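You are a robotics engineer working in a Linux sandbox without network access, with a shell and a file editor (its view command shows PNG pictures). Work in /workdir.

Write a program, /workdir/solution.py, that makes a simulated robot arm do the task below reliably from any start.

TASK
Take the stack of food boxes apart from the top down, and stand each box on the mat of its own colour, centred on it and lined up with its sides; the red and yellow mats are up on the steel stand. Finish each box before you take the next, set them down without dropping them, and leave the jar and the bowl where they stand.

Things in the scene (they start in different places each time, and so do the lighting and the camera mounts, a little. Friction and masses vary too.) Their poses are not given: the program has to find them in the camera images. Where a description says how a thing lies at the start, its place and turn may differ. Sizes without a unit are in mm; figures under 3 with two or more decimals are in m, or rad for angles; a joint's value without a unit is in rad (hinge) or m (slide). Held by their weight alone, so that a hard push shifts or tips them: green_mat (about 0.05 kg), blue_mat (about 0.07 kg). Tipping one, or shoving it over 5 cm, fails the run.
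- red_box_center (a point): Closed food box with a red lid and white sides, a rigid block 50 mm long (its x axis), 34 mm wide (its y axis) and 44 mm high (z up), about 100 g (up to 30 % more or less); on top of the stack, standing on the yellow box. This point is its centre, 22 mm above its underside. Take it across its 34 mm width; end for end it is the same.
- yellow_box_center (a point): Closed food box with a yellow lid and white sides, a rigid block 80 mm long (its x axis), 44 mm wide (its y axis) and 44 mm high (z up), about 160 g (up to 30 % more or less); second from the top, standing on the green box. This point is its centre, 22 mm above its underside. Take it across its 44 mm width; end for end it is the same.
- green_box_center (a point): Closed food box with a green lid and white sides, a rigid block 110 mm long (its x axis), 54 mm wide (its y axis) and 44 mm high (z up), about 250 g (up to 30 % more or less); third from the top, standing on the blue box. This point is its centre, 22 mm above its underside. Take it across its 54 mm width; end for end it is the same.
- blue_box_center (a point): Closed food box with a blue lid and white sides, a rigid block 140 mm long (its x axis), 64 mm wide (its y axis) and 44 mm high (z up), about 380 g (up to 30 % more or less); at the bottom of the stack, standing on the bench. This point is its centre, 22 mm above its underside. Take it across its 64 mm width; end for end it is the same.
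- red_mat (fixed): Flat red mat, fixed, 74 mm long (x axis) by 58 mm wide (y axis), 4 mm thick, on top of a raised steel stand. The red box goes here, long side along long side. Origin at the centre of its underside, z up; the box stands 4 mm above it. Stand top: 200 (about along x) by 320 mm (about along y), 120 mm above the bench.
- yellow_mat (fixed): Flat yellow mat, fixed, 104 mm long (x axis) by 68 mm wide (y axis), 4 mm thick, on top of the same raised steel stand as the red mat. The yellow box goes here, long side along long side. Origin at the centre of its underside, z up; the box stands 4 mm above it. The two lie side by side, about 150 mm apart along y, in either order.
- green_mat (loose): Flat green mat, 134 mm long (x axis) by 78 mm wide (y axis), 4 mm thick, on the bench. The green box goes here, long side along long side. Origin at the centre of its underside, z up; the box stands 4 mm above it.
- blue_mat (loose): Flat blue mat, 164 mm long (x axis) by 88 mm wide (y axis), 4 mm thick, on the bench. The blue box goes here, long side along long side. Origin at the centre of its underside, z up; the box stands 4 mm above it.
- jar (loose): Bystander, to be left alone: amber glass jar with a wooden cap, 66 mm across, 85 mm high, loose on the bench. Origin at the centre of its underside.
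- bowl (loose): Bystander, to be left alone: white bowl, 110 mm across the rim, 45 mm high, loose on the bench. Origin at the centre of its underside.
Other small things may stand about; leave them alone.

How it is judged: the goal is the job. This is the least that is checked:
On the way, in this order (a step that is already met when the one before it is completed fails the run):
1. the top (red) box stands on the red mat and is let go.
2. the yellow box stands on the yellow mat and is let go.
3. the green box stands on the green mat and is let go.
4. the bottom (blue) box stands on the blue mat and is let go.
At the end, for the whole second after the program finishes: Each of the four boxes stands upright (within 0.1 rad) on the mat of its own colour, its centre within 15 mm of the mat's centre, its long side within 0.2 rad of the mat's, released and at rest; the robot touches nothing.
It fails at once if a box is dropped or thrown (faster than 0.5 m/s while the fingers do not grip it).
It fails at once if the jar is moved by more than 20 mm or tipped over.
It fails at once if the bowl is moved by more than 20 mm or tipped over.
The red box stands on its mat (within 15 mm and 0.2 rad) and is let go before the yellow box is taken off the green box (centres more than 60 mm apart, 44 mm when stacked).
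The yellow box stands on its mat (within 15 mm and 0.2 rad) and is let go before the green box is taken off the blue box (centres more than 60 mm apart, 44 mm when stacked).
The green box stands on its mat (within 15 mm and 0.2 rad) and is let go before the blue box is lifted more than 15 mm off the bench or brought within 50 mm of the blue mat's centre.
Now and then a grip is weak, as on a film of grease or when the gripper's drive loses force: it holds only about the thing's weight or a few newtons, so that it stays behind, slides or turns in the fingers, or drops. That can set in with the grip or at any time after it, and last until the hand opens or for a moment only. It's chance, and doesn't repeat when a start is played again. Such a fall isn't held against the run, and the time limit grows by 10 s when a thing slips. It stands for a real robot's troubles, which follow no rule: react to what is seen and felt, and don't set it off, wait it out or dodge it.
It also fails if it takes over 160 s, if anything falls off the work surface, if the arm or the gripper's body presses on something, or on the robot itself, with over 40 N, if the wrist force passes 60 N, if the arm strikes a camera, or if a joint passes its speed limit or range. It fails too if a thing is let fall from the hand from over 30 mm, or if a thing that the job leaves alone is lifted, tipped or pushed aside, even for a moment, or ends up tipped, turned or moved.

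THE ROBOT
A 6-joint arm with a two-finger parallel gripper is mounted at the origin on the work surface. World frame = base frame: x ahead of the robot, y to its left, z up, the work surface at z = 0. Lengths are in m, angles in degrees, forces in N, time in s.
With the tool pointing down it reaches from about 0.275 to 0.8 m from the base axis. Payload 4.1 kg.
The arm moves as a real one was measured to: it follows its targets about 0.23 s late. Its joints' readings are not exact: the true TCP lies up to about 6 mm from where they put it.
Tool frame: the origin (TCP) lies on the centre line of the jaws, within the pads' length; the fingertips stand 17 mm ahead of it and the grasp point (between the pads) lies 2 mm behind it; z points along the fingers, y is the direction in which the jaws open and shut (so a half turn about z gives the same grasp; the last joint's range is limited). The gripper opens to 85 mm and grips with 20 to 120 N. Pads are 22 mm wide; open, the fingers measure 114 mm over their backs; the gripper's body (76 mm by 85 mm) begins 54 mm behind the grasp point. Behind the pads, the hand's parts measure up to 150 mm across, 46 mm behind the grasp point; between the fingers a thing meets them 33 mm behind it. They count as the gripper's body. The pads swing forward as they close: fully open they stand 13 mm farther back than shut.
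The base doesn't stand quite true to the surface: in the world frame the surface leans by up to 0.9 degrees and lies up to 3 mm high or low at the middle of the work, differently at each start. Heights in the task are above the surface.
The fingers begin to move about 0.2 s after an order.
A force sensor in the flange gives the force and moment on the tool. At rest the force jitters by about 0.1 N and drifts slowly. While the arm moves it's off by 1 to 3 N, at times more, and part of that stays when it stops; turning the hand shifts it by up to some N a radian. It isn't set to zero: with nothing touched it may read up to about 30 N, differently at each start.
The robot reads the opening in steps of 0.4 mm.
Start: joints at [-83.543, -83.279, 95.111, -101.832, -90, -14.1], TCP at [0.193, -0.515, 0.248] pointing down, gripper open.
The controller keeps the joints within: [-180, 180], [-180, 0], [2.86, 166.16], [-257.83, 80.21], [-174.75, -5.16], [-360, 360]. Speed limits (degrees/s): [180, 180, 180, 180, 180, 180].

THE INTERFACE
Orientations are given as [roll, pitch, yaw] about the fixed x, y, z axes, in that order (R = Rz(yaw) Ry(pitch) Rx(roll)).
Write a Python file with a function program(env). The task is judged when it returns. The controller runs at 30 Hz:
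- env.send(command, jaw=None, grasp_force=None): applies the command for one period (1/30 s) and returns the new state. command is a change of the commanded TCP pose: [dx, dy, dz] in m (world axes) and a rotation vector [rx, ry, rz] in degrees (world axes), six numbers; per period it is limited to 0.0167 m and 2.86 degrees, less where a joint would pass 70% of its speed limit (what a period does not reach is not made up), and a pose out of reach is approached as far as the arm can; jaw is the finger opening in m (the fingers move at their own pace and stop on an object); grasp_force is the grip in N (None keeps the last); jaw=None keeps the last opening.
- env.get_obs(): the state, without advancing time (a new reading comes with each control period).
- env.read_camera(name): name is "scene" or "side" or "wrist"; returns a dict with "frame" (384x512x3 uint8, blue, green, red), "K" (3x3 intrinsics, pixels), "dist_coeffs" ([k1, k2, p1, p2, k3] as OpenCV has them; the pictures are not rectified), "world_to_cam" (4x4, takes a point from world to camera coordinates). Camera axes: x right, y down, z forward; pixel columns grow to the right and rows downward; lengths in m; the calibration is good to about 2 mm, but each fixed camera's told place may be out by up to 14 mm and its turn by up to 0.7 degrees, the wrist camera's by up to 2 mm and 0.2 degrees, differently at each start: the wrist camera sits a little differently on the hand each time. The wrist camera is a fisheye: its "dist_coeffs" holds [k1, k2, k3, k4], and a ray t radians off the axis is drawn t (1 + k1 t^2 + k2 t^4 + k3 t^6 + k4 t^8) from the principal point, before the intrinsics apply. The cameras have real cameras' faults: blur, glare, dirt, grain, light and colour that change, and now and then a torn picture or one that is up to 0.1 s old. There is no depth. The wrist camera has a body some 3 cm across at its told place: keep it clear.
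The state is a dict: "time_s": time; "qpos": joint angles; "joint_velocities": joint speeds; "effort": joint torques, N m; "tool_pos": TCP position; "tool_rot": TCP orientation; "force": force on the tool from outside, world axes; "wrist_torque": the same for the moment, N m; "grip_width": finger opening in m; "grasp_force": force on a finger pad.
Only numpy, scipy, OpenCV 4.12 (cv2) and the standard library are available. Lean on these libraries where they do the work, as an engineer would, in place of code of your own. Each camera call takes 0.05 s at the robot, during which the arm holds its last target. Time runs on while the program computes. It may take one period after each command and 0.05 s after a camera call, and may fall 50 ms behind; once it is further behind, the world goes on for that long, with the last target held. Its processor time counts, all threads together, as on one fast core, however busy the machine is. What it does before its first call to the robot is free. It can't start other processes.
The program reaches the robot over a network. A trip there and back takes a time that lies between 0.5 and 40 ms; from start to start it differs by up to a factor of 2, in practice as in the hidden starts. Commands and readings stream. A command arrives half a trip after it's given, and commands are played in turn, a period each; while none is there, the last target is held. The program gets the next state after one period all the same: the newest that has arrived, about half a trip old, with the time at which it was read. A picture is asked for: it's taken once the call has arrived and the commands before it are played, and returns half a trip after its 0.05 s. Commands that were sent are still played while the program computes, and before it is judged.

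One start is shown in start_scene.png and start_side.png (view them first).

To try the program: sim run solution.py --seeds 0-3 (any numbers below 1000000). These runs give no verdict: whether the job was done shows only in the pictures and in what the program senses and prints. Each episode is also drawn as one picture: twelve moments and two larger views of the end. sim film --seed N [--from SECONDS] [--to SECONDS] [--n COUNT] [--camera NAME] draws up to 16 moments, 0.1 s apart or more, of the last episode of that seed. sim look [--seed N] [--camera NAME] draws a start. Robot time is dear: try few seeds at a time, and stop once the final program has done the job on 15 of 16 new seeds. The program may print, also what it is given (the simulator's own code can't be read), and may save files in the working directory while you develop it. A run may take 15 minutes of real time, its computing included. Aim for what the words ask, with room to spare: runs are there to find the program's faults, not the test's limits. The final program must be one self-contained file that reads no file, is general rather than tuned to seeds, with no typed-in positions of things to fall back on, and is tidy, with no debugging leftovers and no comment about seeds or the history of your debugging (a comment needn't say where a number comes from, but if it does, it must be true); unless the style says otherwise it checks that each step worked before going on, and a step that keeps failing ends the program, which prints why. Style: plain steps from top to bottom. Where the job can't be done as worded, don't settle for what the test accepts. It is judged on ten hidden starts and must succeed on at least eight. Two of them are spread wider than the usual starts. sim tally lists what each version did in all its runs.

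View /workdir/start_scene.png

View /workdir/start_side.png

```bash
cd /workdir; ls -la; sim --help; sim run --help; sim look --help; sim film --help; nproc; python3 -V
```

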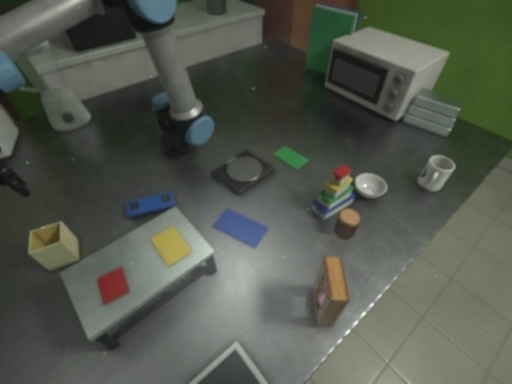

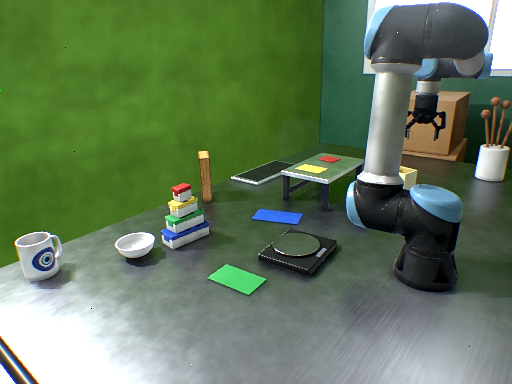

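```text
total 524
drwxr-xr-x  3 agent agent   4096 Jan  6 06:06 .
drwxr-xr-x 23 root  root    4096 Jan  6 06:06 ..
drwxr-xr-x  2 agent agent   4096 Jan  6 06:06 pics
-rw-r--r--  1 agent agent 247631 Jan  1  1970 start_scene.png
-rw-r--r--  1 agent agent 272233 Jan  1  1970 start_side.png
usage: sim [-h] {run,look,film,tally} ...

positional arguments:
  {run,look,film,tally}

options:
  -h, --help            show this help message and exit
usage: sim run [-h] [--seeds SEEDS] [--film] program

positional arguments:
  program

options:
  -h, --help     show this help message and exit
  --seeds SEEDS
  --film
usage: sim look [-h] [--seed SEED] [--camera CAMERA]

options:
  -h, --help       show this help message and exit
  --seed SEED
  --camera CAMERA
usage: sim film [-h] [--seed SEED] [--from START] [--to STOP] [--n N]
                [--camera CAMERA]

options:
  -h, --help       show this help message and exit
  --seed SEED
  --from START
  --to STOP
  --n N
  --camera CAMERA
4
Python 3.13.15
```

```bash
cd /workdir; for s in 0 1 2 3 4 5 6 7; do sim look --seed $s; done; sim look --seed 0 --camera wrist; ls pics; sim tally
```

```text
picture: /workdir/pics/look_1.png
picture: /workdir/pics/look_2.png
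picture: /workdir/pics/look_3.png
picture: /workdir/pics/look_4.png
picture: /workdir/pics/look_5.png
picture: /workdir/pics/look_6.png
picture: /workdir/pics/look_7.png
picture: /workdir/pics/look_8.png
picture: /workdir/pics/look_9.png
look_1.png
look_2.png
look_3.png
look_4.png
look_5.png
look_6.png
look_7.png
look_8.png
look_9.png
no runs yet
```

```bash
cd /workdir; python3 -c "
import cv2,numpy as np
I=[cv2.imread(f'pics/look_{i}.png') for i in range(1,10)]
print([i.shape for i in I])
"; which python3; python3 -c "import matplotlib"
```

View /workdir/pics/look_1.png

View /workdir/pics/look_9.png

```text
[(384, 512, 3), (384, 512, 3), (384, 512, 3), (384, 512, 3), (384, 512, 3), (384, 512, 3), (384, 512, 3), (384, 512, 3), (384, 512, 3)]
/bin/python3
Traceback (most recent call last):
  File "<string>", line 1, in <module>
    import matplotlib
ModuleNotFoundError: No module named 'matplotlib'
```

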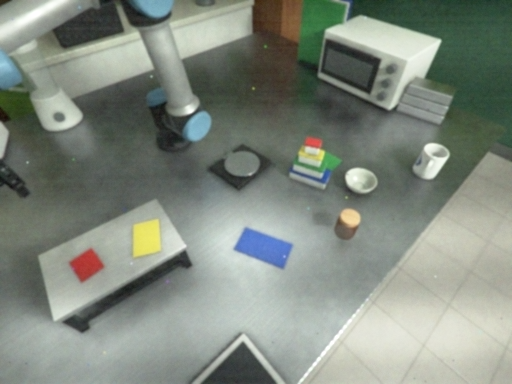

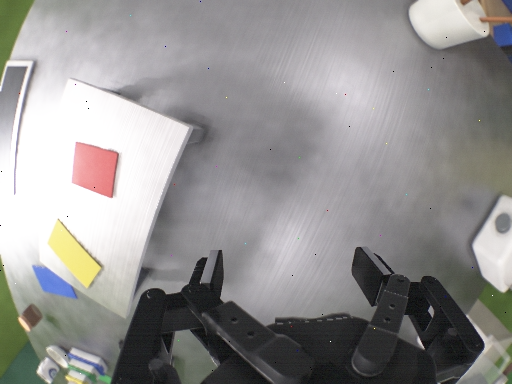

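```bash
cd /workdir; for s in 8 9 10 11 12 13 14 15 16; do sim look --seed $s; done >/dev/null; for s in 0 1 2 3 4 5 6 7 8; do sim look --seed $s --camera side; done > /dev/null; python3 -c "
import cv2,numpy as np
def m(ids,o):
  I=[cv2.imread(f'pics/look_{i}.png') for i in ids]
  cv2.imwrite(o,np.vstack([np.hstack(I[i:i+3]) for i in (0,3,6)]))
m([1,2,3,4,5,6,7,8,10],'pics/a.png');m(range(10,19),'pics/b.png');m(range(19,28),'pics/c.png')
"
```

View /workdir/pics/a.png

View /workdir/pics/b.png

View /workdir/pics/c.png

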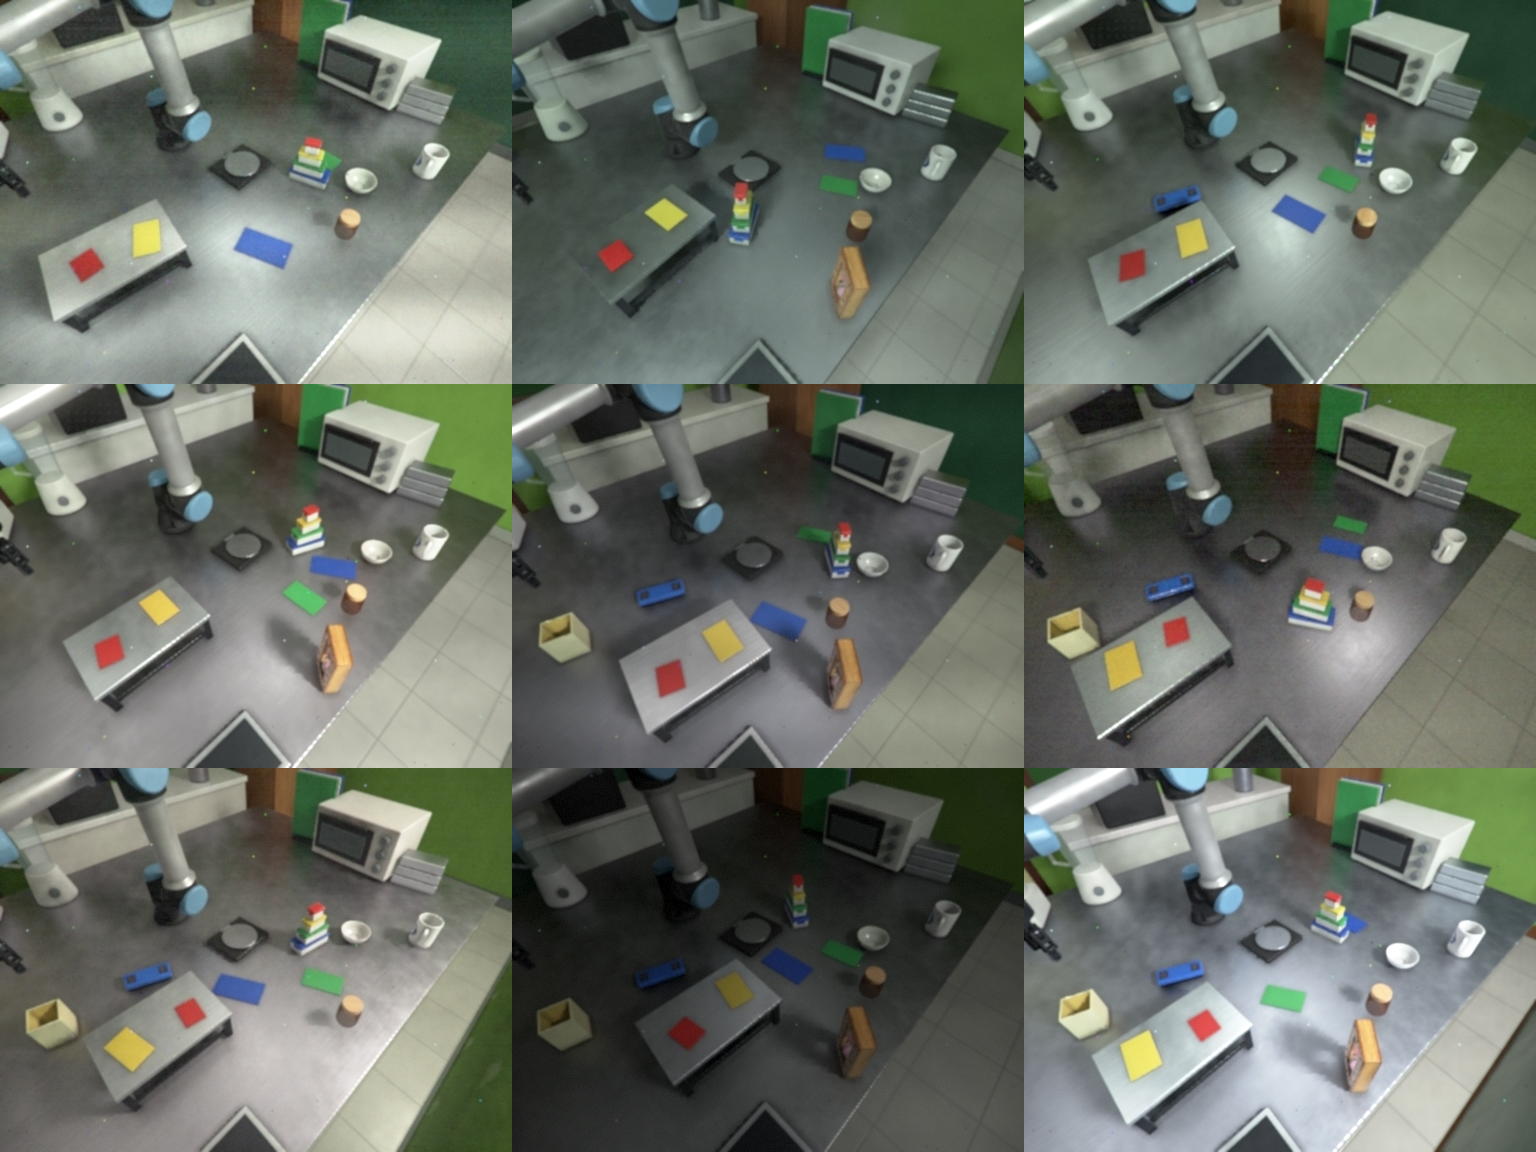

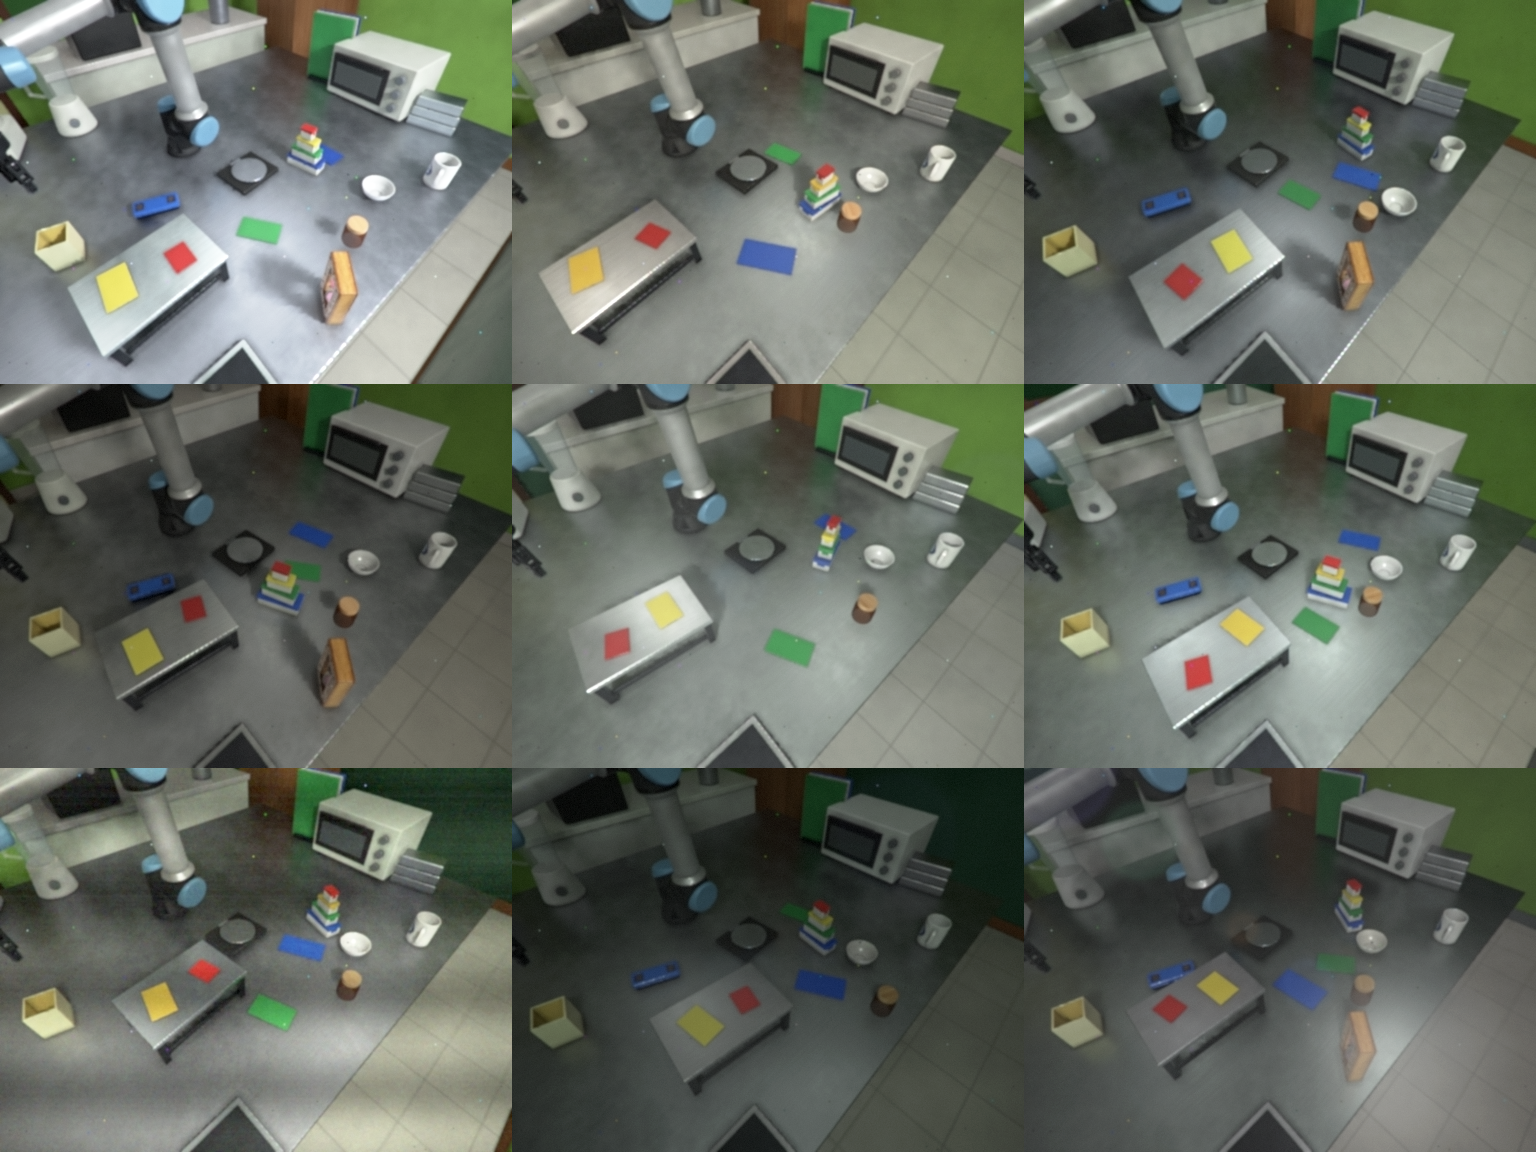

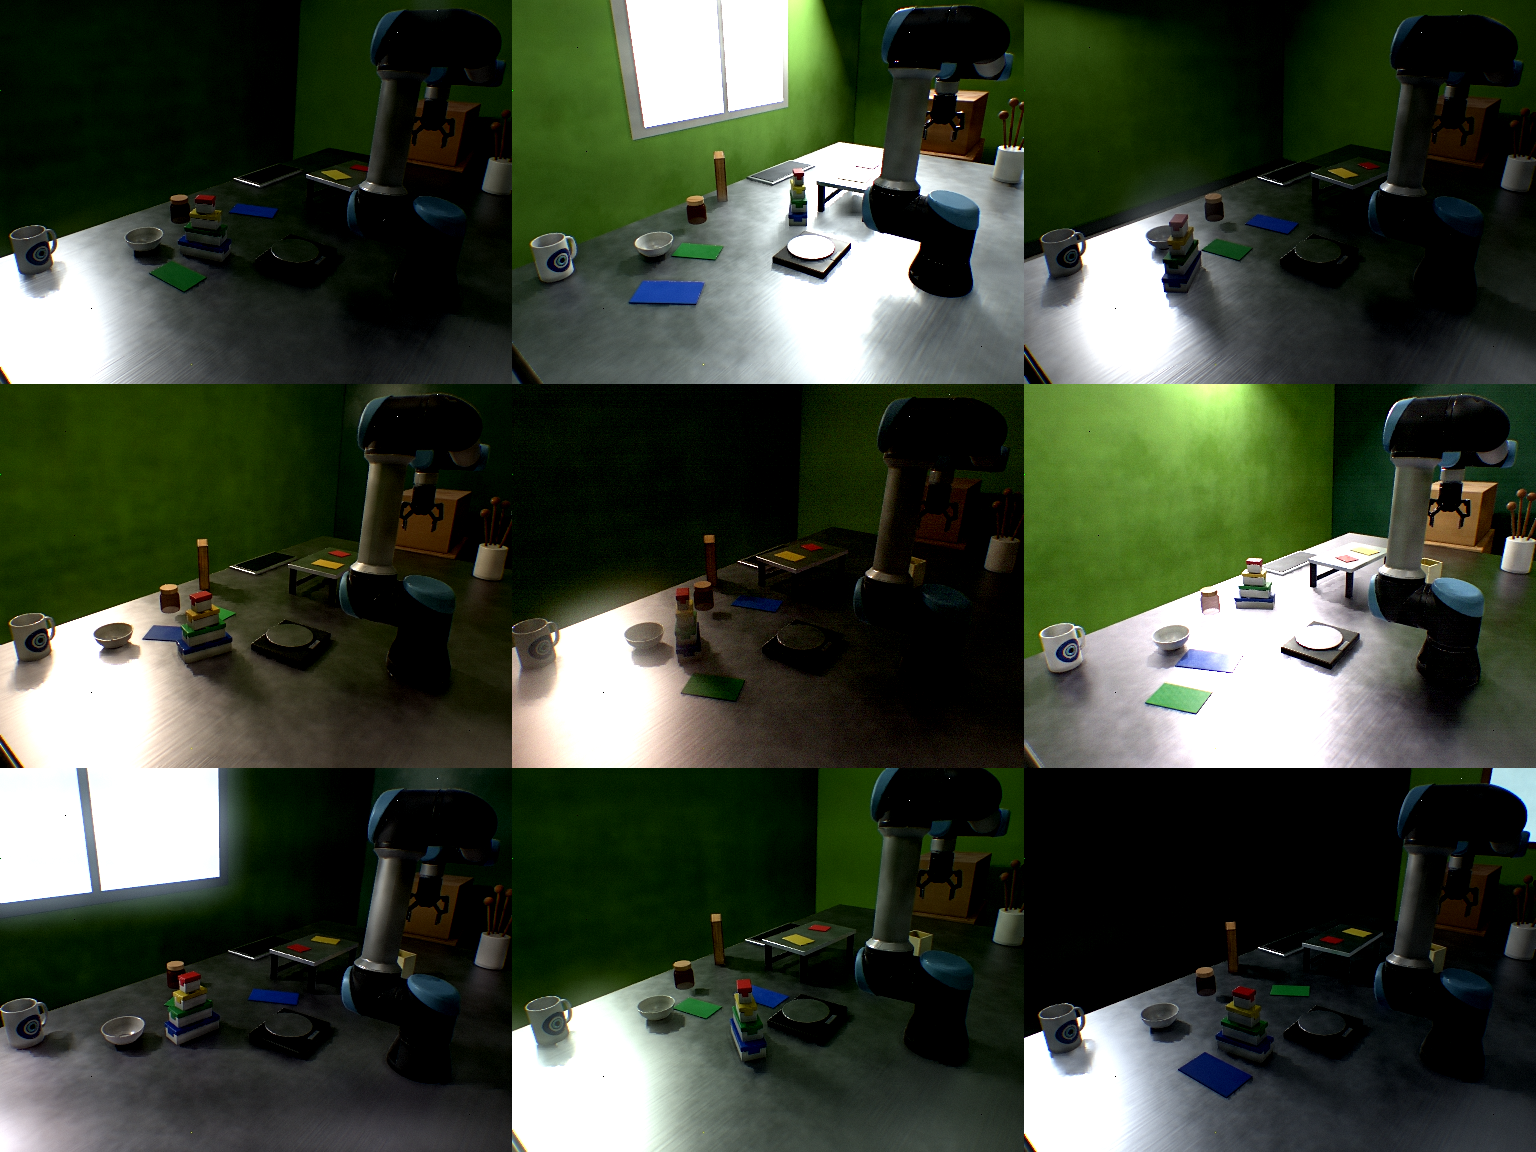

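```bash
cd /workdir; mkdir -p data; cat > probe.py <<'E'
import numpy as np, cv2, pickle, time, os
from scipy.spatial.transform import Rotation as Ro
np.set_printoptions(precision=4,suppress=True)
def program(env):
    o=env.get_obs(); print(o)
    R=Ro.from_euler('xyz',o['tool_rot'],degrees=True); p=np.array(o['tool_pos'])
    T=np.eye(4);T[:3,:3]=R.as_matrix();T[:3,3]=p
    out=[]
    for n in ('scene','side','wrist'):
        c=env.read_camera(n); print(n,c.keys(),c['K'],c['dist_coeffs'],np.linalg.inv(c['world_to_cam']),sep='\n'); out.append((n,c,o))
    print(np.linalg.inv(T)@np.linalg.inv(c['world_to_cam']))
    def go(q,yaw,t):
        nonlocal p,R
        R1=Ro.from_euler('xyz',[180,0,yaw],degrees=True); d=np.array(q)-p; r=(R1*R.inv()).as_rotvec(degrees=True)
        n=int(t*30); s=np.linspace(0,1,n+1); s=s**3*(10-15*s+6*s*s)
        for k in np.diff(s): o=env.send(np.r_[d*k,r*k])
        p=np.array(q);R=R1
        for i in range(24):
            o=env.send(np.zeros(6))
            if i%3==0: print(i,(np.array(o['tool_pos'])-p)*1000,o['force'])
        print(o['qpos'],o['tool_rot'])
        for n in ('wrist','scene'): out.append((n,env.read_camera(n),o))
    y0=o['tool_rot'][2]
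    go([.3,-.45,.36],y0,1.5)
    go([.45,-.2,.36],y0+40,1.8)
    go([.48,.0,.36],y0+70,1.8)
    go([.42,.2,.36],y0+90,1.8)
    k=len(os.listdir('data'))
    pickle.dump(out,open(f'data/p{k}.pk','wb'))
E
sim run probe.py --seeds 0
```

```text
seed 0: ran (11.97 s)
  peaks (forces smoothed over 0.04 s; joint_speed as a share of its limit): {'wrist_N': 0.6, 'joint_speed': 0.18}
  printed:
    {'time_s': 0.0, 'qpos': array([ -83.5441,  -83.2801,   95.1128, -101.8316,  -90.0002,  -14.103 ]), 'joint_velocities': array([ 0.0267, -0.0304, -0.0626, -0.0387, -0.075 , -0.0073]), 'effort': array([ -0.1343, -27.8176, -22.6773,  -2.5272,   0.0018,   0.0055]), 'tool_pos': array([ 0.1931, -0.5149,  0.2483]), 'tool_rot': array([-179.9999,    0.0012,  -69.4411]), 'force': array([ 3.248 ,  5.9309, -9.9144]), 'wrist_torque': array([ 0.1914, -0.0154,  0.0544]), 'grasp_force': 0.0, 'grip_width': 0.08532000000000001}
    scene
    dict_keys(['frame', 'K', 'dist_coeffs', 'world_to_cam'])
    [[278.4853   0.     262.5827]
     [  0.     278.4853 192.4387]
     [  0.       0.       1.    ]]
    [0. 0. 0. 0. 0.]
    [[ 0.6886  0.5487 -0.474   0.9468]
     [ 0.7251 -0.5132  0.4592 -0.3892]
     [ 0.0087 -0.66   -0.7512  0.7756]
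     [ 0.      0.      0.      1.    ]]
    side
    dict_keys(['frame', 'K', 'dist_coeffs', 'world_to_cam'])
    [[369.616    0.     258.4227]
     [  0.     369.728  193.2013]
     [  0.       0.       1.    ]]
    [ 0.0059 -0.0444 -0.0001 -0.0001  0.03  ]
    [[-0.7597 -0.2506  0.6001 -0.1813]
     [-0.6501  0.2738 -0.7088  0.8625]
     [ 0.0133 -0.9286 -0.3709  0.5486]
     [ 0.      0.      0.      1.    ]]
    wrist
    dict_keys(['frame', 'K', 'dist_coeffs', 'world_to_cam'])
    [[239.616    0.     252.1112]
     [  0.     239.6992 204.956 ]
     [  0.       0.       1.    ]]
    [-0.0226  0.0016 -0.002  -0.    ]
    [[-0.936  -0.3357 -0.1054  0.2422]
     [-0.3519  0.8934  0.2792 -0.5781]
     [ 0.0004  0.2985 -0.9544  0.3745]
     [ 0.      0.      0.      1.    ]]
    [[ 0.0008 -0.9544 -0.2985  0.0763]
     [ 1.      0.0006  0.0006 -0.0238]
     [-0.0004 -0.2985  0.9544 -0.1263]
     [ 0.      0.      0.      1.    ]]
    0 [-3.8474 -2.5853 -4.0587] [  2.8666   6.3363 -10.219 ]
    3 [-1.7425 -1.194  -1.8506] [  2.4891   6.2802 -10.4997]
    6 [-0.7581 -0.5311 -0.8208] [  3.3396   5.9896 -10.4108]
    9 [-0.3211 -0.2281 -0.3393] [  3.366    6.0376 -10.5097]
    12 [-0.1282 -0.1132 -0.1246] [  3.079    6.0088 -10.5233]
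    15 [-0.0538 -0.0498 -0.0498] [  2.9748   6.3973 -10.6894]
    18 [-0.0049 -0.0276 -0.0194] [  2.9134   6.1486 -10.7287]
    21 [-0.0102 -0.0218  0.0092] [  3.0064   6.2547 -10.8792]
    [-70.656  -85.5318  81.1872 -85.6563 -90.0016  -1.2121] [179.9984  -0.0009 -69.4439]
    0 [-3.3491 -6.0097  0.0102] [ -4.7415   5.407  -10.2967]
    3 [-1.52   -2.7292  0.0368] [ -4.2565   5.0835 -10.0866]
    6 [-0.6687 -1.2193  0.0274] [ -4.3281   4.6532 -10.2901]
    9 [-0.2792 -0.5143  0.0197] [-4.9107  4.4757 -9.9966]
    12 [-0.1117 -0.228   0.0186] [ -4.8358   4.4567 -10.1725]
    15 [-0.0493 -0.0991 -0.0122] [ -4.6742   4.5681 -10.2799]
    18 [-0.0158 -0.0421  0.0171] [ -4.6508   4.3874 -10.1417]
    21 [ 0.0073 -0.0284  0.0268] [ -4.7487   4.6194 -10.2217]
    [-39.7527 -92.3042  88.0971 -85.7958 -89.9995 -10.3098] [179.9999  -0.003  -29.4429]
    0 [-0.5959 -4.7273  0.0211] [-8.9614  1.3649 -9.7655]
    3 [-0.2681 -2.1737  0.0075] [-8.3617  1.0378 -9.7542]
    6 [-0.1075 -0.9595  0.0071] [ -8.5865   0.6767 -10.4615]
    9 [-0.0364 -0.4214 -0.0048] [-8.4994  0.4089 -9.969 ]
    12 [-0.0167 -0.1909 -0.0034] [ -8.3427   0.339  -10.2088]
    15 [-0.0086 -0.0806 -0.0086] [ -8.222    0.4034 -10.3066]
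    18 [ 0.0123 -0.0637  0.0063] [ -7.9671   0.6171 -10.3081]
    21 [ 0.0198 -0.0198  0.0126] [ -8.0974   0.5272 -10.4887]
    [-16.2117 -94.0451  89.7334 -85.692  -89.9995 -16.768 ] [179.9994  -0.0036   0.5562]
    0 [ 1.5236 -4.6864  0.0172] [-10.281   -2.5973 -10.0287]
    3 [ 0.7068 -2.1464  0.0176] [-10.4578  -3.2576  -9.9094]
    6 [ 0.3281 -0.9474  0.0251] [-10.2621  -3.157   -9.975 ]
    9 [ 0.1376 -0.4056 -0.0027] [-10.0266  -3.0921  -9.788 ]
    12 [ 0.0737 -0.1774 -0.0012] [-9.6863 -2.8336 -9.7546]
    15 [ 0.0527 -0.098   0.0129] [-9.7877 -3.3895 -9.9368]
    18 [ 0.0331 -0.0353  0.0193] [ -9.7764  -3.1368 -10.184 ]
    21 [ 0.0223 -0.0301  0.0347] [ -9.9153  -3.3212 -10.0003]
    [  8.7195 -96.1208  91.6105 -85.4906 -90.0009 -11.8382] [179.9989  -0.0007  20.5577]
seed 0 drawn, picture: /workdir/pics/film_1_0.png
1 run
```

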